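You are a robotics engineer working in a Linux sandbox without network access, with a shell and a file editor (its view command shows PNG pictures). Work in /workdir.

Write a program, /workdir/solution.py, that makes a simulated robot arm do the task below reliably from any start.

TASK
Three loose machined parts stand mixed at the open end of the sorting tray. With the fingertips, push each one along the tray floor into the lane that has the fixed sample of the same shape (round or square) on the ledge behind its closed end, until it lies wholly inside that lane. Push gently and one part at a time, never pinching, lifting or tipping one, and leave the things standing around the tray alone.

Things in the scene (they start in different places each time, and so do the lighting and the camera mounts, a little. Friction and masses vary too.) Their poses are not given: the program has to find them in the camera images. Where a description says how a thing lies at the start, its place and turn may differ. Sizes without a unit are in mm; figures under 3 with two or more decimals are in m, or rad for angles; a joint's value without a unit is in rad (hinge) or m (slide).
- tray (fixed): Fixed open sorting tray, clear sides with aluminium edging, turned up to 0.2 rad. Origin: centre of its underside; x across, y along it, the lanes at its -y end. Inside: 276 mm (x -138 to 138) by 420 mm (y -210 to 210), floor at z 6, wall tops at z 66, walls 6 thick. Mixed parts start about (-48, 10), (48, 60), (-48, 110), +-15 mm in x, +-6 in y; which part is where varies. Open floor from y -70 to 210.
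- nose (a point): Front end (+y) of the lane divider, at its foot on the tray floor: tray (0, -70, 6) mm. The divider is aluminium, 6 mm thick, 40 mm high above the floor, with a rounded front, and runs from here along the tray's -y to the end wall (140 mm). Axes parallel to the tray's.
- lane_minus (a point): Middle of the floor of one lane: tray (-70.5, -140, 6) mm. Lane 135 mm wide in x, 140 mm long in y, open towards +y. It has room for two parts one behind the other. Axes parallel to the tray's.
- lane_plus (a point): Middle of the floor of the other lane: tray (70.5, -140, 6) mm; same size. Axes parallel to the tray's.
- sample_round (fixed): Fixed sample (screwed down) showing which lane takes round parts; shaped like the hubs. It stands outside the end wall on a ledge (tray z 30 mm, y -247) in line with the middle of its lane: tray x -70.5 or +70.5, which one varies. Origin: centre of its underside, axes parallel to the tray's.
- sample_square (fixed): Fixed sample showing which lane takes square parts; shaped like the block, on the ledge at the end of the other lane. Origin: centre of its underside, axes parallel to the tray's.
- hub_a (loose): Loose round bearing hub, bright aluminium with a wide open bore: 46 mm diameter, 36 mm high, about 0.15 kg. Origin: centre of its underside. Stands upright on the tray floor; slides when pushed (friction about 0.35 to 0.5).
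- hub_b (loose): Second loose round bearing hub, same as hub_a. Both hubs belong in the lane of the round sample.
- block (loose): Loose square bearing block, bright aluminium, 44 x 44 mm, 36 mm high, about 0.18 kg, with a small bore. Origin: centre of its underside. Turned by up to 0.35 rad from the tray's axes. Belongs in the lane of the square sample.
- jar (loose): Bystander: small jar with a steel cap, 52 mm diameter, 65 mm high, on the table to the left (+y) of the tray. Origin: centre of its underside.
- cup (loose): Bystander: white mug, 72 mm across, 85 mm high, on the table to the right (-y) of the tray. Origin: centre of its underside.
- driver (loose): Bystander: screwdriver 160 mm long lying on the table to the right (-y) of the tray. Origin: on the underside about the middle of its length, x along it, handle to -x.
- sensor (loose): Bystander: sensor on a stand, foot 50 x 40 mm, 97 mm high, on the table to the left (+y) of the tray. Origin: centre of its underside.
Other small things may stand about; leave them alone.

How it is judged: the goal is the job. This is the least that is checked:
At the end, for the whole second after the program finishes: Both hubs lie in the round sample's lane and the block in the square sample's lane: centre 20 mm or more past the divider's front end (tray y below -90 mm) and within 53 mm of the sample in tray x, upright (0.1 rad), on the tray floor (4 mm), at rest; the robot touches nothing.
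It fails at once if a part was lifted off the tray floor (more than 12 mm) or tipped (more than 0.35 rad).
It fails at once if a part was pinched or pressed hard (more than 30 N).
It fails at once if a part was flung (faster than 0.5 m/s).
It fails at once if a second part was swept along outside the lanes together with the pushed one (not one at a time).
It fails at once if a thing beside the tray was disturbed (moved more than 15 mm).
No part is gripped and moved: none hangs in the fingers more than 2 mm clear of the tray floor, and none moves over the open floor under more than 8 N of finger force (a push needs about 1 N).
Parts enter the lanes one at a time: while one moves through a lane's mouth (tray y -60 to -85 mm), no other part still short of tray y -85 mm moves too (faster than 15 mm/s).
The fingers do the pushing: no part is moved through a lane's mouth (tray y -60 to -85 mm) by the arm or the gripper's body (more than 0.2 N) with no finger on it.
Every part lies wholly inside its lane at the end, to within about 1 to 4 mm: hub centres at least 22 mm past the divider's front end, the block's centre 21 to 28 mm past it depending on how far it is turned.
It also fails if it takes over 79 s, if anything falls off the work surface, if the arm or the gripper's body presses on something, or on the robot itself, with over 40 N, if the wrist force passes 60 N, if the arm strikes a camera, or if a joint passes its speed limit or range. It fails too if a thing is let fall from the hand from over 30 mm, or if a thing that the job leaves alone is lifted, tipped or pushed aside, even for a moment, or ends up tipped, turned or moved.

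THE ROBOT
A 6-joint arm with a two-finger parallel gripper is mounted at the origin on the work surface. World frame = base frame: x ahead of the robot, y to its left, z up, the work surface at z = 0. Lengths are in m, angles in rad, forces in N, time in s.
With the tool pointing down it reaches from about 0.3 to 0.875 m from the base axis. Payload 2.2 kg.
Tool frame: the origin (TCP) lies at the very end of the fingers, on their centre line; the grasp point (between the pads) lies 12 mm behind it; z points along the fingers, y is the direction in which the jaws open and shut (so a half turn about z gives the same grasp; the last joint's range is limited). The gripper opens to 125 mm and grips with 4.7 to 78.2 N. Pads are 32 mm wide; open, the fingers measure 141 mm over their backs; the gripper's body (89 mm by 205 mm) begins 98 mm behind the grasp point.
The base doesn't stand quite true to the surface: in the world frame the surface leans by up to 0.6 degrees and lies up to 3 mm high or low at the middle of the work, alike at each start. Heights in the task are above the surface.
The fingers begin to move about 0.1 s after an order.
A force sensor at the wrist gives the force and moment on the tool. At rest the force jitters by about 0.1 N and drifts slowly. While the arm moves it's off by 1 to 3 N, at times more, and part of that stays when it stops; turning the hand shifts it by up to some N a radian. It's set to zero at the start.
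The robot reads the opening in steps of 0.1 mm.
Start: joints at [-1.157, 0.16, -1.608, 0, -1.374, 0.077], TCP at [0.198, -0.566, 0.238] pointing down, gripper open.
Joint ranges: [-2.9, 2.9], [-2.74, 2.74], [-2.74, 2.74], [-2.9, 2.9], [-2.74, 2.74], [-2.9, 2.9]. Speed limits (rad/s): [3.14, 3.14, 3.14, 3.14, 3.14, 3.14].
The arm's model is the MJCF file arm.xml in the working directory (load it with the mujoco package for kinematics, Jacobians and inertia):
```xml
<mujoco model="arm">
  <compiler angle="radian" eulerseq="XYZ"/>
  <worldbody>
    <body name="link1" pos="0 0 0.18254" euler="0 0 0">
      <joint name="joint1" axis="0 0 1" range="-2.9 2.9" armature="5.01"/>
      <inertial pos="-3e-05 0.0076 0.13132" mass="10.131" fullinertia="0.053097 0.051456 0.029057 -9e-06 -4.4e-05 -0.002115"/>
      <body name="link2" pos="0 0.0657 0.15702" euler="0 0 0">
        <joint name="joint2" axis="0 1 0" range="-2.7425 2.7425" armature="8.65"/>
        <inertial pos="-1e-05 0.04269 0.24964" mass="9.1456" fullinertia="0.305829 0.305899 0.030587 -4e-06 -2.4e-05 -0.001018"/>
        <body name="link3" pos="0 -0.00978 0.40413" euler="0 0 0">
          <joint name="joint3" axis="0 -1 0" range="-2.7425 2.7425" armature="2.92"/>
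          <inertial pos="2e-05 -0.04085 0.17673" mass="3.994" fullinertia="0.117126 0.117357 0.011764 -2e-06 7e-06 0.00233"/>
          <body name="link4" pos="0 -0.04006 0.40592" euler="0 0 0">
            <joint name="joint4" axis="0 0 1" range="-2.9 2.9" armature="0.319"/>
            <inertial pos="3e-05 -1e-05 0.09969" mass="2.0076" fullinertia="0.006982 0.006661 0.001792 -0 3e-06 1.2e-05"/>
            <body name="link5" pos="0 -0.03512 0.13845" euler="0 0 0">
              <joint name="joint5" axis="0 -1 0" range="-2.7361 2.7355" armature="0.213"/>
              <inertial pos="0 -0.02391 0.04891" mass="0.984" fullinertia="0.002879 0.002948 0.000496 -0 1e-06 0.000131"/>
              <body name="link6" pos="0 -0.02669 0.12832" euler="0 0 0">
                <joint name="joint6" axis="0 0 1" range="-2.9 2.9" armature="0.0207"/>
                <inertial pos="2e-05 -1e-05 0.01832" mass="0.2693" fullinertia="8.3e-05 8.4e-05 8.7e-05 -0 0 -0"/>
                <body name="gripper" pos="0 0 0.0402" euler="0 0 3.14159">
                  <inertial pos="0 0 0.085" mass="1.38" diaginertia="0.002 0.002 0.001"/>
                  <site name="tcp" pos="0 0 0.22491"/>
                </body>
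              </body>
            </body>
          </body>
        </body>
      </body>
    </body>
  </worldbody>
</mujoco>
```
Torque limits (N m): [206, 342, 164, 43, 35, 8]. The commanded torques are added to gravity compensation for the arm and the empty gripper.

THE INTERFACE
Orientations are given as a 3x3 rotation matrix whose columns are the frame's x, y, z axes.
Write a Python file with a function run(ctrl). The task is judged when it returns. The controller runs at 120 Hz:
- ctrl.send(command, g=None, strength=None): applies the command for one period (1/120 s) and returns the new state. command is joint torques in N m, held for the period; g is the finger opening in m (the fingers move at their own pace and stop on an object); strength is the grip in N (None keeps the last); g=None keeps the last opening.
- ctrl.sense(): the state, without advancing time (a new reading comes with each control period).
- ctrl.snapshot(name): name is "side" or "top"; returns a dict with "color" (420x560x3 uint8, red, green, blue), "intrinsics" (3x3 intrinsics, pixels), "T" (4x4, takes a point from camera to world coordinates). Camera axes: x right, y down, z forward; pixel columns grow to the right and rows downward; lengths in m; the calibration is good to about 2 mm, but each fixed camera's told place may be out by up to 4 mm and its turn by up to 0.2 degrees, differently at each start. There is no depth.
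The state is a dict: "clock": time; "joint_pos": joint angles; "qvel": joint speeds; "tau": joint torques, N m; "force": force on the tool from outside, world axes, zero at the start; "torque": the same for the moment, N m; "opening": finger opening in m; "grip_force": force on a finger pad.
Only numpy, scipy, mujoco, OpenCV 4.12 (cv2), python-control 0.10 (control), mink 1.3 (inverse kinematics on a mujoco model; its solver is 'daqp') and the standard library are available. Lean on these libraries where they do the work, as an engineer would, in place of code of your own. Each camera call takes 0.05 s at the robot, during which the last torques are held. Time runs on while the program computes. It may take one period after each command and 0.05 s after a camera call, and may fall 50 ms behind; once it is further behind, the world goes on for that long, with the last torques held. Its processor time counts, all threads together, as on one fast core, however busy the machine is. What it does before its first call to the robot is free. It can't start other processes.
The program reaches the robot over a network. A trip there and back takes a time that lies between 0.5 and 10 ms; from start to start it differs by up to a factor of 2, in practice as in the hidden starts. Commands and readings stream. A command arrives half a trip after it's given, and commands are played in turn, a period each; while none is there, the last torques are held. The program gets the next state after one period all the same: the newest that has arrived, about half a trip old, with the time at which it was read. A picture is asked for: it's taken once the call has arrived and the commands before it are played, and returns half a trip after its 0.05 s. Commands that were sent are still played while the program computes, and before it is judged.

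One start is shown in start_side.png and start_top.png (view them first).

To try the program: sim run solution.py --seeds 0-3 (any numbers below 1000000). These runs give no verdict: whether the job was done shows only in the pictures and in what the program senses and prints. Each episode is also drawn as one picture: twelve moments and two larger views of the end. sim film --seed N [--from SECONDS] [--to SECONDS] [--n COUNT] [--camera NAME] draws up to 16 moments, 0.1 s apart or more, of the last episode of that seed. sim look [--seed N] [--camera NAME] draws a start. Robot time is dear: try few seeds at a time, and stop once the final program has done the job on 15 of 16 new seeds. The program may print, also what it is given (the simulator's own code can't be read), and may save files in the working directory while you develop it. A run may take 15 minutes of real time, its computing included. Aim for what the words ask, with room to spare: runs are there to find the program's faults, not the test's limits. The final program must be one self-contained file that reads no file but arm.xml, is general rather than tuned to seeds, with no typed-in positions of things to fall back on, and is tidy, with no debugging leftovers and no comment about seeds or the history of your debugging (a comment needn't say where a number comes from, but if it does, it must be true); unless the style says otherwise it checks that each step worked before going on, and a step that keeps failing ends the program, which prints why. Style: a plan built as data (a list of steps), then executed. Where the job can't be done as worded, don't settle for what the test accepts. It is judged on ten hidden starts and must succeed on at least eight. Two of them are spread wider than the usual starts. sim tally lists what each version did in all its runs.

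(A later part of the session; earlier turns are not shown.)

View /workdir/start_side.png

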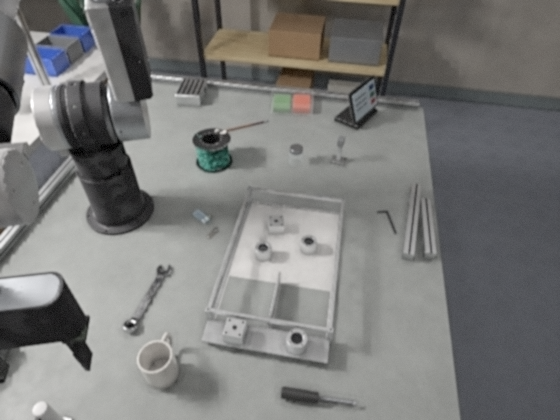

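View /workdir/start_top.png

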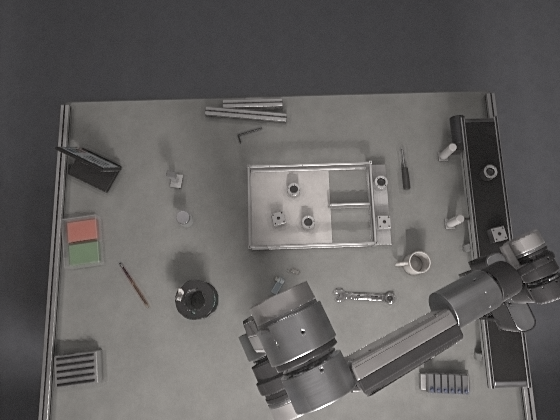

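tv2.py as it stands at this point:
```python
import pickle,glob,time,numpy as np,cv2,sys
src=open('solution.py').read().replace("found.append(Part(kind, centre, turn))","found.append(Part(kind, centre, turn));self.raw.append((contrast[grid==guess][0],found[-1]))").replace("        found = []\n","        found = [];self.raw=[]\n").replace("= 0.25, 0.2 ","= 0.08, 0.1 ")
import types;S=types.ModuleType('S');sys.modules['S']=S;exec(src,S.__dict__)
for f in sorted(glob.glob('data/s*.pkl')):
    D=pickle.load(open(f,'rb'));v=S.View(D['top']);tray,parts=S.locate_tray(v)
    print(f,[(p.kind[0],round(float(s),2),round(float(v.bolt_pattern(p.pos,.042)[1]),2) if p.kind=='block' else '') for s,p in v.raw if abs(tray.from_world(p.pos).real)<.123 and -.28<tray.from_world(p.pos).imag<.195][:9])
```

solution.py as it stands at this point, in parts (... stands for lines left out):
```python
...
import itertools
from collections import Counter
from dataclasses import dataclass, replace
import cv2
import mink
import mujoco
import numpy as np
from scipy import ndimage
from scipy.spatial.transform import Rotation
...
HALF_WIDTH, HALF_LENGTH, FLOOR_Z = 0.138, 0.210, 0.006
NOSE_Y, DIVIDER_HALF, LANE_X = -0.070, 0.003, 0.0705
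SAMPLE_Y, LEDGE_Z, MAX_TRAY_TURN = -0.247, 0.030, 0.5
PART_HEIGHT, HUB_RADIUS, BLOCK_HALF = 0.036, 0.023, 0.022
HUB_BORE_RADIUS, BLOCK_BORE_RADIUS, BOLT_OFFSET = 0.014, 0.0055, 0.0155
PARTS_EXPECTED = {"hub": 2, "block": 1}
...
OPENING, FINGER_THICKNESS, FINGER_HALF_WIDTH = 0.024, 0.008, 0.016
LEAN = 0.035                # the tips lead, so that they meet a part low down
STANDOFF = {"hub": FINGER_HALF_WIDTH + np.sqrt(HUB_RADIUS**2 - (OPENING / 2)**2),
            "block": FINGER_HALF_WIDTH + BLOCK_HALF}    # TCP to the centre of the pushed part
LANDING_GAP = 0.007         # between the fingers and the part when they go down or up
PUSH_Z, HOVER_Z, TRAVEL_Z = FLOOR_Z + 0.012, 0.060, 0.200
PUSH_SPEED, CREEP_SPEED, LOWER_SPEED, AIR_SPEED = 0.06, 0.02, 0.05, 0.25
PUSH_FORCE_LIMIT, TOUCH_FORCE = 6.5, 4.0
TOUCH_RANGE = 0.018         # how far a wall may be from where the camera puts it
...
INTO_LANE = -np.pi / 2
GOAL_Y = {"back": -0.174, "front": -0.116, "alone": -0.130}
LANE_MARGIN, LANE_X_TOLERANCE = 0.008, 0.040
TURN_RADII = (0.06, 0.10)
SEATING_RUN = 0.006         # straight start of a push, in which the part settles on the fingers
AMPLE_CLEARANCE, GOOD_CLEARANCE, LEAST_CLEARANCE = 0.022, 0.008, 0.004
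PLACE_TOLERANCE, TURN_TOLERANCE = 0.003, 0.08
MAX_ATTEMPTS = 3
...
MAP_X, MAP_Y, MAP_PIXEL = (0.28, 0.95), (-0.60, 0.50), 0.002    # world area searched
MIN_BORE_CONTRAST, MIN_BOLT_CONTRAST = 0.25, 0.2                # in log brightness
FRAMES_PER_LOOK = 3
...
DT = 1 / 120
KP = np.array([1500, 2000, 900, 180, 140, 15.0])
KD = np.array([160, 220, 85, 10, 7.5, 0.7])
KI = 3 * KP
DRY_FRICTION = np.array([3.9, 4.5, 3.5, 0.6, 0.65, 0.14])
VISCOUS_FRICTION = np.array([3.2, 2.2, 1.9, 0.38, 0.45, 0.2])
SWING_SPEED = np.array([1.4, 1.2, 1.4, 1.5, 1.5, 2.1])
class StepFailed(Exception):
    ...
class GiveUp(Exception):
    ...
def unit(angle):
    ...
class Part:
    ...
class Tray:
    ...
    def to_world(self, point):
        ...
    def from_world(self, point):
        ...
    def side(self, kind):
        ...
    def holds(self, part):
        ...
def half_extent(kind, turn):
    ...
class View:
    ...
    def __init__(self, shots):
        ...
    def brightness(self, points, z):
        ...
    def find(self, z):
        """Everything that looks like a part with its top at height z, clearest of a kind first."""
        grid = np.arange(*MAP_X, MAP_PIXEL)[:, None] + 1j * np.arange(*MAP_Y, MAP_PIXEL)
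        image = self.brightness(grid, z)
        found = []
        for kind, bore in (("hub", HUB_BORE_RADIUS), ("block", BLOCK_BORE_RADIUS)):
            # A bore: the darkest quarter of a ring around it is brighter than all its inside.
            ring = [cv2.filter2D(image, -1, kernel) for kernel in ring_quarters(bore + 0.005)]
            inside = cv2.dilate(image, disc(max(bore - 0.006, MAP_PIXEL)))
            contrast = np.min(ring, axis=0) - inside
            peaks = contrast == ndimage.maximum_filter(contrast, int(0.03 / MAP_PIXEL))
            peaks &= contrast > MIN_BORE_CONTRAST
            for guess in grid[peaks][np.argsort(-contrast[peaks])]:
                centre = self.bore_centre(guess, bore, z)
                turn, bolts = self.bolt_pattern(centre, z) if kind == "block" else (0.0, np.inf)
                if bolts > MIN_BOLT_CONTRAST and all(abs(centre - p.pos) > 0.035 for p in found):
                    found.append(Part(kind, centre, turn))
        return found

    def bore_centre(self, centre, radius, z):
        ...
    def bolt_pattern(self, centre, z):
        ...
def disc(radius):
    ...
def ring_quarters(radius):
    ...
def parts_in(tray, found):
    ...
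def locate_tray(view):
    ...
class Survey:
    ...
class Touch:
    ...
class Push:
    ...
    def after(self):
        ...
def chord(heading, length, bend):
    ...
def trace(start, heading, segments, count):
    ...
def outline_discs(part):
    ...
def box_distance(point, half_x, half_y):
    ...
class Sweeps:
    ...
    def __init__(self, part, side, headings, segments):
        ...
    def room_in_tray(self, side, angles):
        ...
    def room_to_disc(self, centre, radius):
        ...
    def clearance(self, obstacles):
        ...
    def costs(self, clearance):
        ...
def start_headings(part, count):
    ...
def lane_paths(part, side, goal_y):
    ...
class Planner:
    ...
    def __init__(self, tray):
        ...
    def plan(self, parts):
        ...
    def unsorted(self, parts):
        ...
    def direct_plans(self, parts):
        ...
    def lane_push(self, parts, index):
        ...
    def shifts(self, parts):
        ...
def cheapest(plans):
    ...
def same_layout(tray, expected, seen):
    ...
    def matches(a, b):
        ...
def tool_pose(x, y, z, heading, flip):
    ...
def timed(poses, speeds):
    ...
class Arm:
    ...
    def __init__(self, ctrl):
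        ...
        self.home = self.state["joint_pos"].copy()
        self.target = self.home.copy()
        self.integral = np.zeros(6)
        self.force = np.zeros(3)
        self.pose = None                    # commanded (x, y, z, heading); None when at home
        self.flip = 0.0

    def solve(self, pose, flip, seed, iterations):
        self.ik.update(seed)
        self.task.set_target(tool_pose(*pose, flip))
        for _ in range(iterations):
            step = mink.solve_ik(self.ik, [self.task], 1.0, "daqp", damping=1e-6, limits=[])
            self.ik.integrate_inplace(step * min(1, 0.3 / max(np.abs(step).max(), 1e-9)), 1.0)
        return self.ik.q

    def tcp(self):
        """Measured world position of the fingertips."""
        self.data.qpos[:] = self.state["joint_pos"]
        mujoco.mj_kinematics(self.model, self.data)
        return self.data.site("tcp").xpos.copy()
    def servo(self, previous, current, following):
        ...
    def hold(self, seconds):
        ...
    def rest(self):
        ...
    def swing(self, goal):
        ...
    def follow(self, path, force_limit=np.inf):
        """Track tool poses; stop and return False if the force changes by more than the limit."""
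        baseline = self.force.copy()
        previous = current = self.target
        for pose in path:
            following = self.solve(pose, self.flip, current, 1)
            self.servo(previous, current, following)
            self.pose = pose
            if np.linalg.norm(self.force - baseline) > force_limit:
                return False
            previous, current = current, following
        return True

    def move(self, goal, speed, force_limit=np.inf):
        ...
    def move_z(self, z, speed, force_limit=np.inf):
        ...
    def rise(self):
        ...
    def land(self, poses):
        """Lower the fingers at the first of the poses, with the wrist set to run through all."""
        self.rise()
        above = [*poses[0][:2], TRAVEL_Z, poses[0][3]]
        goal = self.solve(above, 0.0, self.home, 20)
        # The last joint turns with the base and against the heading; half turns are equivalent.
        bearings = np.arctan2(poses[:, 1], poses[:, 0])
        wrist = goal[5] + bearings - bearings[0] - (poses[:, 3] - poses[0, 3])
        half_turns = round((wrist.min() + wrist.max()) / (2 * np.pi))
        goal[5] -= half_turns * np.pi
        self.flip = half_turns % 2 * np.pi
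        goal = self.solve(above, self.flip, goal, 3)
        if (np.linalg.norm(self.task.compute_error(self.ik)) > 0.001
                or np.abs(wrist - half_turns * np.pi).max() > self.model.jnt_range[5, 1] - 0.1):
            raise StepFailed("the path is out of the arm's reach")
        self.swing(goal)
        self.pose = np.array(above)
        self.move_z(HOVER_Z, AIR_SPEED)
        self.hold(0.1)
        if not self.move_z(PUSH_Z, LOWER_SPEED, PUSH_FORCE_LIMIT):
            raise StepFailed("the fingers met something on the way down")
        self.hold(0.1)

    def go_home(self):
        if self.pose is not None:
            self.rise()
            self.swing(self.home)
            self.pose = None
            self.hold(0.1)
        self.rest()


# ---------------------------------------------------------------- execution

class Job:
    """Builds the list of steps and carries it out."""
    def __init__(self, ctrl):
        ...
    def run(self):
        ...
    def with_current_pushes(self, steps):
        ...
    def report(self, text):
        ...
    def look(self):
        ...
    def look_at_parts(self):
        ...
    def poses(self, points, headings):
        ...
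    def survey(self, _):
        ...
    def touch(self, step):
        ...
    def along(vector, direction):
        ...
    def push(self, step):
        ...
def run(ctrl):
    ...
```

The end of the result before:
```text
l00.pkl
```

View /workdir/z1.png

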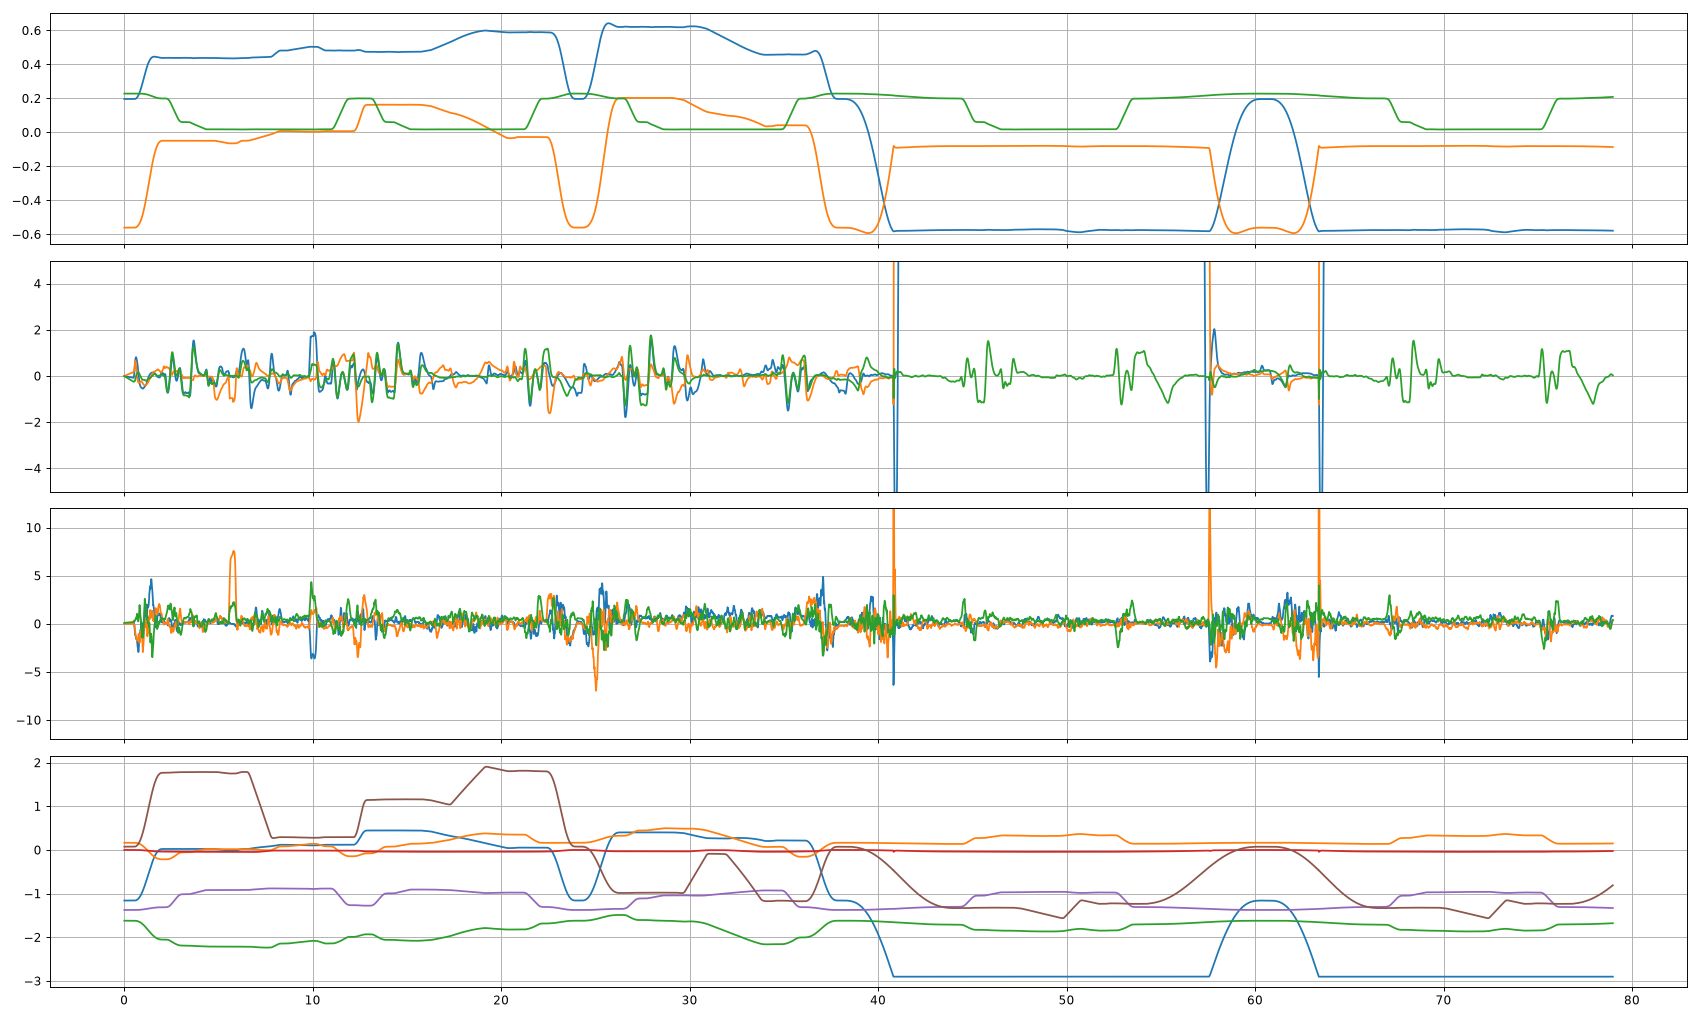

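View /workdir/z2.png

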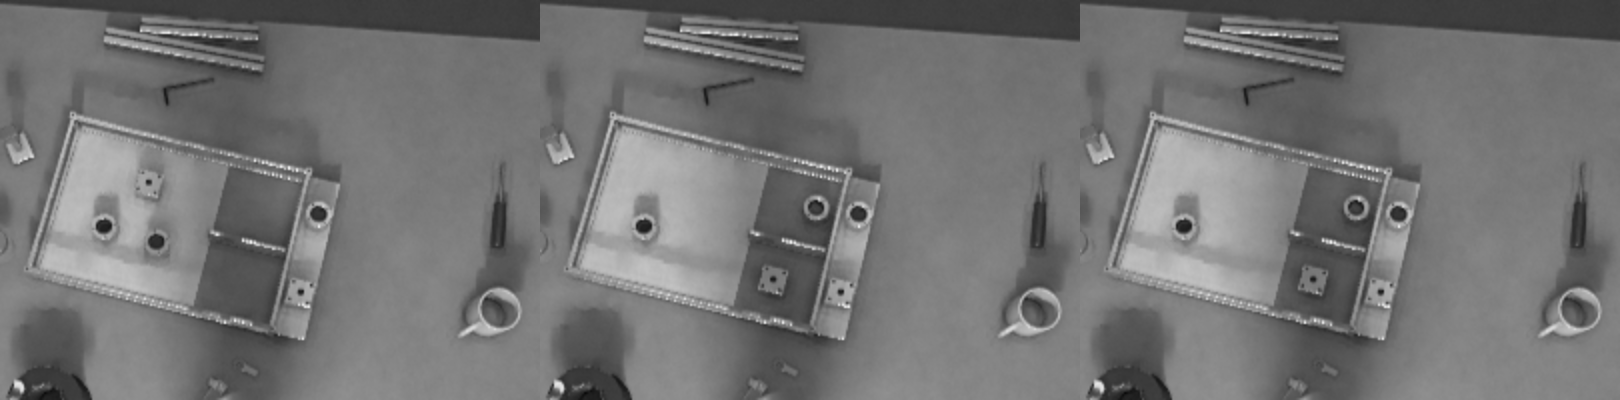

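```bash
cd /workdir; python - <<'E'
s=open('solution.py').read()
def rep(a,b):
    global s
    assert s.count(a)==1,a
    s=s.replace(a,b)
a=s.index("        self.rise()\n        above");b=s.index("        self.swing(goal)\n")
s=s[:a]+'''        self.rise()
        above = [*poses[0, :2], TRAVEL_Z, poses[0, 3]]
        # The last joint stands at about bearing less heading; half turns of it are equivalent.
        bearings = np.arctan2(poses[:, 1], poses[:, 0])
        wrist = bearings - poses[:, 3]
        half_turns = round((wrist.min() + wrist.max()) / (2 * np.pi))
        self.flip = half_turns % 2 * np.pi
        seed = np.r_[bearings[0], self.home[1:5], wrist[0] - half_turns * np.pi]
        goal = checked = self.reach(above, seed)
        for pose in poses[::10]:
            checked = self.reach(pose, checked)
'''+s[b:]
rep('''    def solve(self, pose, flip, seed, iterations):
        self.ik.update(seed)
        self.task.set_target(tool_pose(*pose, flip))
        for _ in range(iterations):
            step = mink.solve_ik(self.ik, [self.task], 1.0, "daqp", damping=1e-6, limits=[])
            self.ik.integrate_inplace(step * min(1, 0.3 / max(np.abs(step).max(), 1e-9)), 1.0)
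        return self.ik.q
''','''    def ik_step(self, pose, joints):
        """Joint angles one Newton step nearer to the pose."""
        self.ik.update(joints)
        self.task.set_target(tool_pose(*pose, self.flip))
        step = mink.solve_ik(self.ik, [self.task], 1.0, "daqp", damping=1e-6, limits=[])
        return joints + step * min(1, 0.3 / max(np.abs(step).max(), 1e-9))

    def reach(self, pose, joints):
        """Joint angles for the pose, near the given ones and well within their ranges."""
        for _ in range(25):
            joints = self.ik_step(pose, joints)
            if np.linalg.norm(self.task.compute_error(self.ik)) < 1e-3:
                if np.all(np.abs(joints) < self.model.jnt_range[:, 1] - 0.1):
                    return joints
                break
        raise StepFailed("the path is out of the arm's reach")
''')
rep("self.solve(pose, self.flip, current, 1)","self.ik_step(pose, current)")
rep('''        self.swing(goal)
        self.pose = np.array(above)
''','''        self.swing(goal)
        self.pose = np.array(above)
        if np.linalg.norm(self.tcp() - self.pose[:3]) > 0.01:
            raise StepFailed("the arm did not arrive above the tray")
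''')
open('solution.py','w').write(s)
E
cat > tr.py <<'E'
import numpy as np,solution as S,time
class C:
    def sense(s):return dict(joint_pos=np.array([-1.157,0.167,-1.619,0.002,-1.373,0.077]),clock=0)
class Stop(Exception):pass
a=S.Arm(C());rng=np.random.default_rng(1);G=[];T=[];bad=0
def sw(g):G.append(g);raise Stop
a.swing=sw
for n in range(120):
    kinds=rng.permutation(['hub','hub','block']);u=lambda:rng.uniform(-1,1)
    parts=tuple(S.Part(str(k),complex(c)+.02*u()+1j*.008*u(),.45*u()) for k,c in zip(kinds,(-.048+.01j,.048+.06j,-.048+.11j)))
    tray=S.Tray(complex(.56+.125*rng.choice([-1,1]),.2*u()),.28*u(),rng.choice([-1,1]))
    j=S.Job.__new__(S.Job);j.tray=tray;j.offset=0
    for p in S.Planner(tray).plan(parts):
        part=p.before[p.index];pts,h=S.trace(part.pos,p.heading,p.segments,30);P=j.poses(pts-S.STANDOFF[part.kind]*S.unit(h),h);t=time.process_time()
        try:a.land(P)
        except Stop:T.append(time.process_time()-t)
        except S.StepFailed:bad+=1;print(tray,np.hypot(P[:,0],P[:,1]).max())
print(bad,np.min(G,0),np.max(G,0),np.mean(T),np.max(T))
E
python tr.py
cat > tz.py <<'E'
import pickle,sys,glob,numpy as np,cv2,types
src=open('solution.py').read().replace("found.append(Part(kind, centre, turn))","found.append(Part(kind, centre, turn));self.raw.append((contrast[grid==guess][0],found[-1]))").replace("        found = []\n","        found = [];self.raw=[]\n")
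S=types.ModuleType('S');sys.modules['S']=S;exec(src,S.__dict__)
ims=[]
for f in sys.argv[1:]:
    log,looks=pickle.load(open(f,'rb'));tray=None
    for l in looks:
        v=S.View.__new__(S.View);v.__dict__.update(l)
        if not tray:tray,_=S.locate_tray(v)
        v.find(.042)
        for s,p in v.raw:
            q=tray.from_world(p.pos)
            if abs(q.real)<.13 and -.28<q.imag<.2:
                g=np.arange(.03,-.03,-.0004)[:150];im=np.exp(v.brightness(p.pos+g[:,None]+1j*g,.042))-10
                ims.append((s,cv2.putText(np.clip(im,0,255).astype(np.uint8),'%s %.2f'%(p.kind[0],s),(2,14),0,.5,255)))
ims.sort(key=lambda x:x[0]);print(len(ims),[round(float(s),2) for s,_ in ims[:20]])
cv2.imwrite('z2.png',np.vstack([np.hstack([i for _,i in ims[k:k+10]]) for k in (0,10)]))
E
python tz.py logs/l00.pkl
```

View /workdir/z2.png

```text
Tray(origin=(0.685-0.06810731340036313j), turn=0.16152007391990644, round_side=np.int64(1)) 0.8005358250593877
Tray(origin=(0.685-0.06810731340036313j), turn=0.16152007391990644, round_side=np.int64(1)) 0.7554014939243364
Tray(origin=(0.685-0.06810731340036313j), turn=0.16152007391990644, round_side=np.int64(1)) 0.6528036389785143
Tray(origin=(0.685+0.08991597630941346j), turn=0.023087039106563165, round_side=np.int64(1)) 0.7601176637425352
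Tray(origin=(0.685+0.08991597630941346j), turn=0.023087039106563165, round_side=np.int64(1)) 0.7374249546353707
Tray(origin=(0.685-0.016265646845838512j), turn=-0.24508423567606968, round_side=np.int64(1)) 0.7425546947642312
Tray(origin=(0.685-0.016265646845838512j), turn=-0.24508423567606968, round_side=np.int64(1)) 0.7705424013455194
Tray(origin=(0.685-0.016265646845838512j), turn=-0.24508423567606968, round_side=np.int64(1)) 0.7278262901055281
Tray(origin=(0.43500000000000005+0.13422768660010967j), turn=-0.12214841667585641, round_side=np.int64(1)) 0.4800677024697225
Tray(origin=(0.43500000000000005+0.16763544785352902j), turn=0.1830221845517638, round_side=np.int64(1)) 0.5313658873560724
Tray(origin=(0.43500000000000005+0.16763544785352902j), turn=0.1830221845517638, round_side=np.int64(1)) 0.5512024441714375
Tray(origin=(0.43500000000000005+0.16763544785352902j), turn=0.1830221845517638, round_side=np.int64(1)) 0.5096262172466184
Tray(origin=(0.685+0.07653481411109651j), turn=-0.17999974822235174, round_side=np.int64(-1)) 0.7773717117416312
Tray(origin=(0.685+0.05285404700006682j), turn=0.1737536371795275, round_side=np.int64(1)) 0.6334389411854752
Tray(origin=(0.685+0.05285404700006682j), turn=0.1737536371795275, round_side=np.int64(1)) 0.7816159630152913
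Tray(origin=(0.685+0.05285404700006682j), turn=0.1737536371795275, round_side=np.int64(1)) 0.7488419874992654
Tray(origin=(0.685-0.049504599428762314j), turn=-0.04428401901422077, round_side=np.int64(-1)) 0.765133619854482
Tray(origin=(0.43500000000000005-0.07434644175907912j), turn=-0.10469319906083491, round_side=np.int64(-1)) 0.5303972270716565
Tray(origin=(0.43500000000000005-0.07434644175907912j), turn=-0.10469319906083491, round_side=np.int64(-1)) 0.5249016985459647
Tray(origin=(0.43500000000000005-0.11486760186386627j), turn=-0.20569007337379916, round_side=np.int64(-1)) 0.5324907425629595
Tray(origin=(0.685+0.09343618442948137j), turn=-0.17481814416333774, round_side=np.int64(-1)) 0.7881049700814987
Tray(origin=(0.685+0.09343618442948137j), turn=-0.17481814416333774, round_side=np.int64(-1)) 0.7418892152800405
Tray(origin=(0.43500000000000005-0.11951871971013422j), turn=0.2734025846833189, round_side=np.int64(1)) 0.5886344989214788
Tray(origin=(0.43500000000000005-0.11951871971013422j), turn=0.2734025846833189, round_side=np.int64(1)) 0.44733437602636456
Tray(origin=(0.43500000000000005-0.11951871971013422j), turn=0.2734025846833189, round_side=np.int64(1)) 0.5375368732356188
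Tray(origin=(0.43500000000000005-0.18940618043841106j), turn=-0.029784747028706936, round_side=np.int64(-1)) 0.4684656317314175
Tray(origin=(0.43500000000000005-0.18940618043841106j), turn=-0.029784747028706936, round_side=np.int64(-1)) 0.5771383977087908
Tray(origin=(0.43500000000000005-0.18940618043841106j), turn=-0.029784747028706936, round_side=np.int64(-1)) 0.4668809603524312
Tray(origin=(0.43500000000000005-0.08495375912160173j), turn=0.15834586203865436, round_side=np.int64(1)) 0.42338468351648384
Tray(origin=(0.43500000000000005-0.08495375912160173j), turn=0.15834586203865436, round_side=np.int64(1)) 0.5669575626935949
Tray(origin=(0.43500000000000005-0.08495375912160173j), turn=0.15834586203865436, round_side=np.int64(1)) 0.5215346100074417
Tray(origin=(0.43500000000000005-0.13657798640531493j), turn=0.2531363904866635, round_side=np.int64(1)) 0.5943902467949935
Tray(origin=(0.43500000000000005-0.13657798640531493j), turn=0.2531363904866635, round_side=np.int64(1)) 0.5378424959992167
Tray(origin=(0.43500000000000005-0.13657798640531493j), turn=0.2531363904866635, round_side=np.int64(1)) 0.4594890126547943
Tray(origin=(0.685+0.181660534746657j), turn=0.16606582186232102, round_side=np.int64(1)) 0.7794797175539739
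Tray(origin=(0.685+0.181660534746657j), turn=0.16606582186232102, round_side=np.int64(1)) 0.7562434764298579
Tray(origin=(0.685-0.160913736966244j), turn=0.13492889381336903, round_side=np.int64(-1)) 0.8046747227033539
Tray(origin=(0.685-0.160913736966244j), turn=0.13492889381336903, round_side=np.int64(-1)) 0.7346588545006001
Tray(origin=(0.685-0.160913736966244j), turn=0.13492889381336903, round_side=np.int64(-1)) 0.6972162038711418
Tray(origin=(0.685-0.014703985485048055j), turn=0.21533205770614328, round_side=np.int64(-1)) 0.7786919317870756
Tray(origin=(0.685-0.014703985485048055j), turn=0.21533205770614328, round_side=np.int64(-1)) 0.671597157528286
Tray(origin=(0.43500000000000005+0.14977648057698928j), turn=-0.04549831030413759, round_side=np.int64(1)) 0.5269873920204512
Tray(origin=(0.685+0.11471790437579941j), turn=0.23257263042457277, round_side=np.int64(-1)) 0.7759138246544912
Tray(origin=(0.685+0.11471790437579941j), turn=0.23257263042457277, round_side=np.int64(-1)) 0.6618793624816238
Tray(origin=(0.685-0.13351793376281154j), turn=-0.12480533247168561, round_side=np.int64(-1)) 0.6527321430746075
Tray(origin=(0.685-0.13351793376281154j), turn=-0.12480533247168561, round_side=np.int64(-1)) 0.7793266909261839
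Tray(origin=(0.685+0.048128222261974864j), turn=-0.13998972963807368, round_side=np.int64(1)) 0.773661635144471
Tray(origin=(0.685-0.17663102015047938j), turn=0.07840591265789891, round_side=np.int64(-1)) 0.806515818636828
Tray(origin=(0.685-0.17663102015047938j), turn=0.07840591265789891, round_side=np.int64(-1)) 0.6968264502197468
Tray(origin=(0.43500000000000005+0.12253957388254277j), turn=0.18550062083575747, round_side=np.int64(1)) 0.5298130569110755
Tray(origin=(0.43500000000000005+0.12253957388254277j), turn=0.18550062083575747, round_side=np.int64(1)) 0.5022473362022079
Tray(origin=(0.685+0.16507331588764412j), turn=0.00848697001017018, round_side=np.int64(1)) 0.7599369044577151
Tray(origin=(0.43500000000000005+0.0657604164606131j), turn=-0.19005076490100373, round_side=np.int64(1)) 0.4894343859133553
Tray(origin=(0.43500000000000005+0.0657604164606131j), turn=-0.19005076490100373, round_side=np.int64(1)) 0.5415968795597272
Tray(origin=(0.43500000000000005+0.0657604164606131j), turn=-0.19005076490100373, round_side=np.int64(1)) 0.47191663906857767
Tray(origin=(0.43500000000000005+0.07651816085458858j), turn=0.18649964356297447, round_side=np.int64(1)) 0.5319621666729603
Tray(origin=(0.43500000000000005+0.07651816085458858j), turn=0.18649964356297447, round_side=np.int64(1)) 0.49957573469691713
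Tray(origin=(0.685+0.055788774607853364j), turn=-0.0649513656448665, round_side=np.int64(1)) 0.7264524439812905
Tray(origin=(0.43500000000000005-0.1132922072255565j), turn=-0.09963257504819589, round_side=np.int64(1)) 0.5549980363755951
Tray(origin=(0.43500000000000005-0.1132922072255565j), turn=-0.09963257504819589, round_side=np.int64(1)) 0.5180083241721655
Tray(origin=(0.43500000000000005-0.1132922072255565j), turn=-0.09963257504819589, round_side=np.int64(1)) 0.5168102763755054
Tray(origin=(0.43500000000000005+0.14721523825167956j), turn=-0.25228908060343874, round_side=np.int64(1)) 0.4863084906512957
Tray(origin=(0.43500000000000005+0.14721523825167956j), turn=-0.25228908060343874, round_side=np.int64(1)) 0.556607921440508
Tray(origin=(0.43500000000000005-0.03183763791138388j), turn=-0.015261132024232965, round_side=np.int64(-1)) 0.3999177606984901
Tray(origin=(0.43500000000000005-0.03183763791138388j), turn=-0.015261132024232965, round_side=np.int64(-1)) 0.5193315305326472
Tray(origin=(0.43500000000000005-0.03183763791138388j), turn=-0.015261132024232965, round_side=np.int64(-1)) 0.40215672088579035
Tray(origin=(0.43500000000000005+0.022615793370244486j), turn=-0.04301808320900099, round_side=np.int64(1)) 0.5133866605794866
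Tray(origin=(0.43500000000000005+0.022615793370244486j), turn=-0.04301808320900099, round_side=np.int64(1)) 0.4877699500931556
Tray(origin=(0.43500000000000005-0.19917726277415207j), turn=-0.18911909273470087, round_side=np.int64(1)) 0.5916459505307246
Tray(origin=(0.43500000000000005-0.19917726277415207j), turn=-0.18911909273470087, round_side=np.int64(1)) 0.5498516949081852
Tray(origin=(0.43500000000000005-0.19917726277415207j), turn=-0.18911909273470087, round_side=np.int64(1)) 0.5505842734529741
Tray(origin=(0.43500000000000005+0.05067469007136989j), turn=0.16961610066439756, round_side=np.int64(-1)) 0.5207771627942049
Tray(origin=(0.685+0.11228967389337115j), turn=-0.2687042746864831, round_side=np.int64(1)) 0.7479338734635301
Tray(origin=(0.43500000000000005+0.11672003185823576j), turn=0.09819391091888631, round_side=np.int64(1)) 0.4981734958953132
Tray(origin=(0.43500000000000005-0.06926804931252728j), turn=0.12153196569886253, round_side=np.int64(-1)) 0.47470494026842064
Tray(origin=(0.43500000000000005-0.06926804931252728j), turn=0.12153196569886253, round_side=np.int64(-1)) 0.5380619438552267
Tray(origin=(0.43500000000000005-0.06926804931252728j), turn=0.12153196569886253, round_side=np.int64(-1)) 0.42897858117768944
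Tray(origin=(0.685+0.013964822992516135j), turn=-0.035715213946330204, round_side=np.int64(-1)) 0.6723699368268032
Tray(origin=(0.685+0.013964822992516135j), turn=-0.035715213946330204, round_side=np.int64(-1)) 0.7564647281318928
Tray(origin=(0.685+0.16330228932094895j), turn=0.1427322295857284, round_side=np.int64(1)) 0.7572368149777297
Tray(origin=(0.685+0.1336117156000218j), turn=0.009972662289153656, round_side=np.int64(-1)) 0.7580509730381674
Tray(origin=(0.685+0.09020307472249543j), turn=-0.009048852677812151, round_side=np.int64(1)) 0.7558225082675428
Tray(origin=(0.43500000000000005-0.09123769529355191j), turn=0.2725396409775811, round_side=np.int64(-1)) 0.55163846815546
Tray(origin=(0.43500000000000005-0.09123769529355191j), turn=0.2725396409775811, round_side=np.int64(-1)) 0.4897676155291362
Tray(origin=(0.43500000000000005-0.09123769529355191j), turn=0.2725396409775811, round_side=np.int64(-1)) 0.45212281427563367
Tray(origin=(0.43500000000000005+0.10808356643889075j), turn=0.25219861131174043, round_side=np.int64(1)) 0.5378643589562082
Tray(origin=(0.43500000000000005+0.10808356643889075j), turn=0.25219861131174043, round_side=np.int64(1)) 0.5005655998303143
Tray(origin=(0.43500000000000005+0.03592774403459931j), turn=0.0012881600832523434, round_side=np.int64(-1)) 0.5087081013360566
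Tray(origin=(0.43500000000000005+0.043713350624587394j), turn=0.1883871106716162, round_side=np.int64(-1)) 0.5225540616098364
Tray(origin=(0.685+0.19942355626068164j), turn=-0.013611889711961027, round_side=np.int64(1)) 0.7664736336075113
Tray(origin=(0.685-0.025507233080236304j), turn=0.1719352097383505, round_side=np.int64(-1)) 0.7772024691534257
Tray(origin=(0.685-0.025507233080236304j), turn=0.1719352097383505, round_side=np.int64(-1)) 0.6648144113372266
Tray(origin=(0.685-0.08216743573274275j), turn=0.2559670580612613, round_side=np.int64(1)) 0.8127715028723205
Tray(origin=(0.685-0.08216743573274275j), turn=0.2559670580612613, round_side=np.int64(1)) 0.7684242350432381
Tray(origin=(0.43500000000000005+0.13427043694558366j), turn=0.24268035981954028, round_side=np.int64(1)) 0.5369529213089941
Tray(origin=(0.43500000000000005+0.13427043694558366j), turn=0.24268035981954028, round_side=np.int64(1)) 0.5422078141315769
Tray(origin=(0.43500000000000005+0.13427043694558366j), turn=0.24268035981954028, round_side=np.int64(1)) 0.507959564924095
Tray(origin=(0.685-0.14145535561644226j), turn=0.20254037224563148, round_side=np.int64(1)) 0.8248853914120375
Tray(origin=(0.685-0.14145535561644226j), turn=0.20254037224563148, round_side=np.int64(1)) 0.7794670164127538
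Tray(origin=(0.43500000000000005+0.1473779333031405j), turn=-0.09310983378984843, round_side=np.int64(1)) 0.48561210204606525
Tray(origin=(0.43500000000000005+0.1473779333031405j), turn=-0.09310983378984843, round_side=np.int64(1)) 0.4906823930979737
Tray(origin=(0.685-0.015671462854599662j), turn=0.10549068640571521, round_side=np.int64(1)) 0.7833771027269321
Tray(origin=(0.685-0.015671462854599662j), turn=0.10549068640571521, round_side=np.int64(1)) 0.7491432138472526
Tray(origin=(0.43500000000000005-0.0669025885499368j), turn=-0.08944208050942964, round_side=np.int64(-1)) 0.5236211477748755
Tray(origin=(0.43500000000000005-0.0669025885499368j), turn=-0.08944208050942964, round_side=np.int64(-1)) 0.40958391769512453
Tray(origin=(0.685-0.12255222344811877j), turn=0.23151235564607744, round_side=np.int64(1)) 0.8215335201977989
Tray(origin=(0.685-0.12255222344811877j), turn=0.23151235564607744, round_side=np.int64(1)) 0.7760131118278256
Tray(origin=(0.685-0.12255222344811877j), turn=0.23151235564607744, round_side=np.int64(1)) 0.6771283828006851
Tray(origin=(0.685+0.12061784158861939j), turn=-0.05544281103934095, round_side=np.int64(1)) 0.7530061699428617
Tray(origin=(0.685+0.12061784158861939j), turn=-0.05544281103934095, round_side=np.int64(1)) 0.7383576976928347
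Tray(origin=(0.685-0.190501682542132j), turn=-0.2745614844178392, round_side=np.int64(-1)) 0.7866173800855317
Tray(origin=(0.685-0.190501682542132j), turn=-0.2745614844178392, round_side=np.int64(-1)) 0.6753327983834843
Tray(origin=(0.685+0.18639184021148125j), turn=-0.05778081928646716, round_side=np.int64(-1)) 0.8003794619810689
Tray(origin=(0.685-0.19608604828221649j), turn=-0.015070211419729251, round_side=np.int64(1)) 0.8247360031325298
Tray(origin=(0.685-0.19608604828221649j), turn=-0.015070211419729251, round_side=np.int64(1)) 0.7660975941644821
Tray(origin=(0.685-0.19608604828221649j), turn=-0.015070211419729251, round_side=np.int64(1)) 0.7848697393130759
Tray(origin=(0.685-0.19707452218504026j), turn=-0.03612310826874576, round_side=np.int64(1)) 0.6851504056288744
Tray(origin=(0.685-0.19707452218504026j), turn=-0.03612310826874576, round_side=np.int64(1)) 0.8182480599367218
Tray(origin=(0.685-0.19707452218504026j), turn=-0.03612310826874576, round_side=np.int64(1)) 0.821942947818017
Tray(origin=(0.43500000000000005+0.06927510300079152j), turn=0.08682254303670893, round_side=np.int64(-1)) 0.3983750357340295
Tray(origin=(0.43500000000000005+0.06927510300079152j), turn=0.08682254303670893, round_side=np.int64(-1)) 0.5134697661107106
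Tray(origin=(0.685-0.08488708744557649j), turn=-0.25659669627013815, round_side=np.int64(-1)) 0.7559784748211779
Tray(origin=(0.685+0.059184117238026614j), turn=-0.1312917984445645, round_side=np.int64(-1)) 0.7467518250678838
Tray(origin=(0.43500000000000005-0.06442843059832319j), turn=0.23922820252001972, round_side=np.int64(1)) 0.566374794004432
Tray(origin=(0.43500000000000005-0.06442843059832319j), turn=0.23922820252001972, round_side=np.int64(1)) 0.45776868419802813
Tray(origin=(0.43500000000000005-0.06442843059832319j), turn=0.23922820252001972, round_side=np.int64(1)) 0.5197703203761525
Tray(origin=(0.685+0.07334895166275178j), turn=-0.16118693726811179, round_side=np.int64(1)) 0.7329558593185397
Tray(origin=(0.685+0.10162687049474309j), turn=0.0793072518310907, round_side=np.int64(-1)) 0.7627245656461042
Tray(origin=(0.43500000000000005-0.07352823677933609j), turn=0.2711137428907193, round_side=np.int64(-1)) 0.5466753380581829
Tray(origin=(0.43500000000000005-0.07352823677933609j), turn=0.2711137428907193, round_side=np.int64(-1)) 0.46183791910176986
Tray(origin=(0.43500000000000005-0.07352823677933609j), turn=0.2711137428907193, round_side=np.int64(-1)) 0.44226105660277404
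Tray(origin=(0.685+0.15416135210215792j), turn=0.27955161823593666, round_side=np.int64(1)) 0.7919869206368411
Tray(origin=(0.685+0.15416135210215792j), turn=0.27955161823593666, round_side=np.int64(1)) 0.7611577352567147
Tray(origin=(0.685-0.1606868248061268j), turn=-0.12034120926439083, round_side=np.int64(1)) 0.7994755080766927
Tray(origin=(0.685-0.1606868248061268j), turn=-0.12034120926439083, round_side=np.int64(1)) 0.7662337088972826
Tray(origin=(0.685-0.1606868248061268j), turn=-0.12034120926439083, round_side=np.int64(1)) 0.6512252913502872
Tray(origin=(0.685+0.02595470059922458j), turn=-0.1598156458057299, round_side=np.int64(-1)) 0.7477362816026274
Tray(origin=(0.685+0.1942562823729427j), turn=0.22648089364357843, round_side=np.int64(-1)) 0.7836680073330586
Tray(origin=(0.43500000000000005-0.0789294869501212j), turn=-0.09923520708144855, round_side=np.int64(-1)) 0.4089590255734805
Tray(origin=(0.43500000000000005-0.0789294869501212j), turn=-0.09923520708144855, round_side=np.int64(-1)) 0.5268270699913271
Tray(origin=(0.43500000000000005+0.1749716871483496j), turn=-0.2694909265958286, round_side=np.int64(-1)) 0.4875317137220931
Tray(origin=(0.43500000000000005+0.1749716871483496j), turn=-0.2694909265958286, round_side=np.int64(-1)) 0.5791460632091697
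Tray(origin=(0.685-0.003604105189010376j), turn=0.09781084238138553, round_side=np.int64(-1)) 0.7692297353712914
Tray(origin=(0.43500000000000005-0.19384627152222533j), turn=-0.1104840972236023, round_side=np.int64(1)) 0.5957701844910317
Tray(origin=(0.43500000000000005-0.19384627152222533j), turn=-0.1104840972236023, round_side=np.int64(1)) 0.5521774886062345
Tray(origin=(0.43500000000000005-0.19384627152222533j), turn=-0.1104840972236023, round_side=np.int64(1)) 0.45042871147070446
Tray(origin=(0.43500000000000005-0.004848494776087131j), turn=-0.009285855738563652, round_side=np.int64(1)) 0.5243376674255825
Tray(origin=(0.43500000000000005-0.004848494776087131j), turn=-0.009285855738563652, round_side=np.int64(1)) 0.484554967370778
Tray(origin=(0.685-0.0333214293581662j), turn=-0.07317690066637722, round_side=np.int64(1)) 0.7658074699501675
Tray(origin=(0.685+0.024138393847627306j), turn=0.17034567621097293, round_side=np.int64(-1)) 0.7720074091365488
Tray(origin=(0.685+0.024138393847627306j), turn=0.17034567621097293, round_side=np.int64(-1)) 0.6509352403699268
Tray(origin=(0.685-0.015499483698189521j), turn=0.16740764874632735, round_side=np.int64(-1)) 0.7756183055118837
Tray(origin=(0.685-0.015499483698189521j), turn=0.16740764874632735, round_side=np.int64(-1)) 0.660931316718457
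Tray(origin=(0.685+0.09852362224558253j), turn=0.2570858786125518, round_side=np.int64(-1)) 0.6541710582513868
Tray(origin=(0.685+0.09852362224558253j), turn=0.2570858786125518, round_side=np.int64(-1)) 0.7770610399884047
Tray(origin=(0.43500000000000005+0.19991645744123565j), turn=-0.15300392518340955, round_side=np.int64(1)) 0.5053554081000052
Tray(origin=(0.43500000000000005+0.19991645744123565j), turn=-0.15300392518340955, round_side=np.int64(1)) 0.5895485633110916
Tray(origin=(0.43500000000000005-0.027152838201126708j), turn=0.14914704448165644, round_side=np.int64(1)) 0.408570681804464
Tray(origin=(0.43500000000000005-0.027152838201126708j), turn=0.14914704448165644, round_side=np.int64(1)) 0.5472539299696243
Tray(origin=(0.43500000000000005-0.027152838201126708j), turn=0.14914704448165644, round_side=np.int64(1)) 0.5066760902873936
Tray(origin=(0.43500000000000005+0.17252792628723054j), turn=-0.19298726573703426, round_side=np.int64(1)) 0.4973323197015549
Tray(origin=(0.685+0.06609147611401082j), turn=-0.19535818001380242, round_side=np.int64(1)) 0.7395527319804838
Tray(origin=(0.685+0.06609147611401082j), turn=-0.19535818001380242, round_side=np.int64(1)) 0.7875773280169701
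Tray(origin=(0.685+0.06609147611401082j), turn=-0.19535818001380242, round_side=np.int64(1)) 0.7215527369695418
Tray(origin=(0.43500000000000005+0.007804176777752848j), turn=-0.06914553263818833, round_side=np.int64(-1)) 0.5068234664738163
Tray(origin=(0.43500000000000005+0.007804176777752848j), turn=-0.06914553263818833, round_side=np.int64(-1)) 0.5300439603959215
Tray(origin=(0.685-0.06654548740655253j), turn=-0.017615430332929734, round_side=np.int64(1)) 0.7807574661603617
Tray(origin=(0.685-0.06654548740655253j), turn=-0.017615430332929734, round_side=np.int64(1)) 0.748807879560524
Tray(origin=(0.685+0.0131306102899591j), turn=0.2658643714659594, round_side=np.int64(1)) 0.7959262049736906
Tray(origin=(0.685+0.0131306102899591j), turn=0.2658643714659594, round_side=np.int64(1)) 0.7565760604271404
Tray(origin=(0.43500000000000005+0.05756126107319233j), turn=0.03558439742893258, round_side=np.int64(-1)) 0.509725881307374
Tray(origin=(0.685-0.1936441080656045j), turn=0.07717864653686504, round_side=np.int64(-1)) 0.7104219740340956
Tray(origin=(0.685-0.1936441080656045j), turn=0.07717864653686504, round_side=np.int64(-1)) 0.8121526888926923
Tray(origin=(0.685-0.1936441080656045j), turn=0.07717864653686504, round_side=np.int64(-1)) 0.7023295513297632
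Tray(origin=(0.685+0.033315825876762475j), turn=0.019184984965271223, round_side=np.int64(-1)) 0.759417855953103
Tray(origin=(0.43500000000000005+0.1416208224201775j), turn=-0.23888946652730172, round_side=np.int64(1)) 0.4882624039394827
Tray(origin=(0.685+0.08097512601375763j), turn=0.20594261457896235, round_side=np.int64(-1)) 0.7728417353085332
Tray(origin=(0.685-0.09252445656519614j), turn=-0.0654643237863992, round_side=np.int64(-1)) 0.7727835233593072
Tray(origin=(0.685-0.09252445656519614j), turn=-0.0654643237863992, round_side=np.int64(-1)) 0.6570657618708043
Tray(origin=(0.685-0.1929336144611773j), turn=-0.18922836132882045, round_side=np.int64(1)) 0.8045669016429617
Tray(origin=(0.685-0.1929336144611773j), turn=-0.18922836132882045, round_side=np.int64(1)) 0.7725432999614256
Tray(origin=(0.685-0.1929336144611773j), turn=-0.18922836132882045, round_side=np.int64(1)) 0.656553509303706
Tray(origin=(0.685-0.15903714871293825j), turn=-0.0799620719337376, round_side=np.int64(-1)) 0.790646114592515
Tray(origin=(0.43500000000000005-0.0714992193994005j), turn=-0.18364266070191626, round_side=np.int64(-1)) 0.5254410088639085
Tray(origin=(0.43500000000000005-0.1104228325671735j), turn=-0.01791032060770265, round_side=np.int64(1)) 0.5617298290579782
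Tray(origin=(0.43500000000000005-0.1104228325671735j), turn=-0.01791032060770265, round_side=np.int64(1)) 0.5206273946721494
Tray(origin=(0.43500000000000005-0.1104228325671735j), turn=-0.01791032060770265, round_side=np.int64(1)) 0.42477325975507524
Tray(origin=(0.685+0.0547869343959289j), turn=0.07200924950587363, round_side=np.int64(1)) 0.7692543233541556
Tray(origin=(0.685+0.0547869343959289j), turn=0.07200924950587363, round_side=np.int64(1)) 0.6904622868461556
Tray(origin=(0.685+0.0547869343959289j), turn=0.07200924950587363, round_side=np.int64(1)) 0.7414711993737861
Tray(origin=(0.685+0.08811416575058653j), turn=-0.15197656602699974, round_side=np.int64(-1)) 0.7437256196074322
Tray(origin=(0.43500000000000005+0.10626631803944196j), turn=-0.27360648980750035, round_side=np.int64(1)) 0.4796633845911187
Tray(origin=(0.43500000000000005+0.10626631803944196j), turn=-0.27360648980750035, round_side=np.int64(1)) 0.5573389828860966
Tray(origin=(0.43500000000000005-0.07460121372225248j), turn=-0.22995371932062877, round_side=np.int64(-1)) 0.43059797799221666
Tray(origin=(0.43500000000000005-0.07460121372225248j), turn=-0.22995371932062877, round_side=np.int64(-1)) 0.5152321984863899
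Tray(origin=(0.685+0.09567275177949677j), turn=0.18708184924692292, round_side=np.int64(-1)) 0.6552131431182051
Tray(origin=(0.43500000000000005+0.059084301777342675j), turn=0.12323084167777143, round_side=np.int64(1)) 0.4376438792669339
Tray(origin=(0.43500000000000005+0.059084301777342675j), turn=0.12323084167777143, round_side=np.int64(1)) 0.5194693063980104
Tray(origin=(0.43500000000000005+0.059084301777342675j), turn=0.12323084167777143, round_side=np.int64(1)) 0.5347792464191486
Tray(origin=(0.43500000000000005-0.10059932799525094j), turn=0.018916459708072167, round_side=np.int64(-1)) 0.43877351078112725
Tray(origin=(0.43500000000000005-0.10059932799525094j), turn=0.018916459708072167, round_side=np.int64(-1)) 0.5420849974626714
Tray(origin=(0.43500000000000005-0.10059932799525094j), turn=0.018916459708072167, round_side=np.int64(-1)) 0.4325509076519742
Tray(origin=(0.43500000000000005-0.14120058533510305j), turn=0.16918137238557834, round_side=np.int64(1)) 0.5909141524422488
Tray(origin=(0.43500000000000005-0.14120058533510305j), turn=0.16918137238557834, round_side=np.int64(1)) 0.541506586692749
Tray(origin=(0.43500000000000005-0.14120058533510305j), turn=0.16918137238557834, round_side=np.int64(1)) 0.4511853341373704
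Tray(origin=(0.685-0.06716570647423224j), turn=0.05443541593913231, round_side=np.int64(1)) 0.789086518513127
Tray(origin=(0.685-0.06716570647423224j), turn=0.05443541593913231, round_side=np.int64(1)) 0.753812573551579
Tray(origin=(0.43500000000000005-0.0379321012602635j), turn=-0.07243206658973661, round_side=np.int64(1)) 0.5273537602350367
Tray(origin=(0.43500000000000005-0.0379321012602635j), turn=-0.07243206658973661, round_side=np.int64(1)) 0.5096795787265669
Tray(origin=(0.43500000000000005-0.0379321012602635j), turn=-0.07243206658973661, round_side=np.int64(1)) 0.4947656347024291
Tray(origin=(0.685+0.023267892928888447j), turn=-0.22202932114380416, round_side=np.int64(1)) 0.7401983943461323
Tray(origin=(0.43500000000000005+0.1776599922558007j), turn=0.19147014789838307, round_side=np.int64(1)) 0.5515949470732455
Tray(origin=(0.685-0.16645148252726372j), turn=-0.24844795151491675, round_side=np.int64(1)) 0.7864320402346591
Tray(origin=(0.685-0.16645148252726372j), turn=-0.24844795151491675, round_side=np.int64(1)) 0.7522560772507626
Tray(origin=(0.685+0.11849095615377059j), turn=0.2299656864136249, round_side=np.int64(-1)) 0.6590576078289063
Tray(origin=(0.685+0.11849095615377059j), turn=0.2299656864136249, round_side=np.int64(-1)) 0.7759199044920277
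Tray(origin=(0.685+0.015770410633377453j), turn=-0.037793178153293985, round_side=np.int64(-1)) 0.7560938876704654
Tray(origin=(0.43500000000000005-0.07211157243701116j), turn=0.06930005562487818, round_side=np.int64(1)) 0.5487574009269091
Tray(origin=(0.43500000000000005-0.07211157243701116j), turn=0.06930005562487818, round_side=np.int64(1)) 0.5505680000881699
Tray(origin=(0.43500000000000005-0.07211157243701116j), turn=0.06930005562487818, round_side=np.int64(1)) 0.4076206936415946
Tray(origin=(0.685-0.08088206401548495j), turn=-0.07411047516532775, round_side=np.int64(1)) 0.778033689177261
Tray(origin=(0.685-0.1543463366498029j), turn=0.03674234692164564, round_side=np.int64(1)) 0.8083285580805077
Tray(origin=(0.685-0.1543463366498029j), turn=0.03674234692164564, round_side=np.int64(1)) 0.8120434041759066
Tray(origin=(0.685-0.1543463366498029j), turn=0.03674234692164564, round_side=np.int64(1)) 0.6661622840124279
224 [-0.10149808 -0.3485325  -2.15718431 -0.03591828 -1.49675881  1.39248293] [ 0.83461645  0.70951962 -0.96178059  0.0343893  -1.29257668  2.73704237] 0.026077393605839324 0.03791212999999871
20 [0.62, 0.63, 0.63, 0.86, 0.94, 0.94, 0.95, 0.95, 1.07, 1.07, 1.07, 1.08, 1.08, 1.09, 1.26, 1.28, 1.52, 1.56, 1.56, 1.57]
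```

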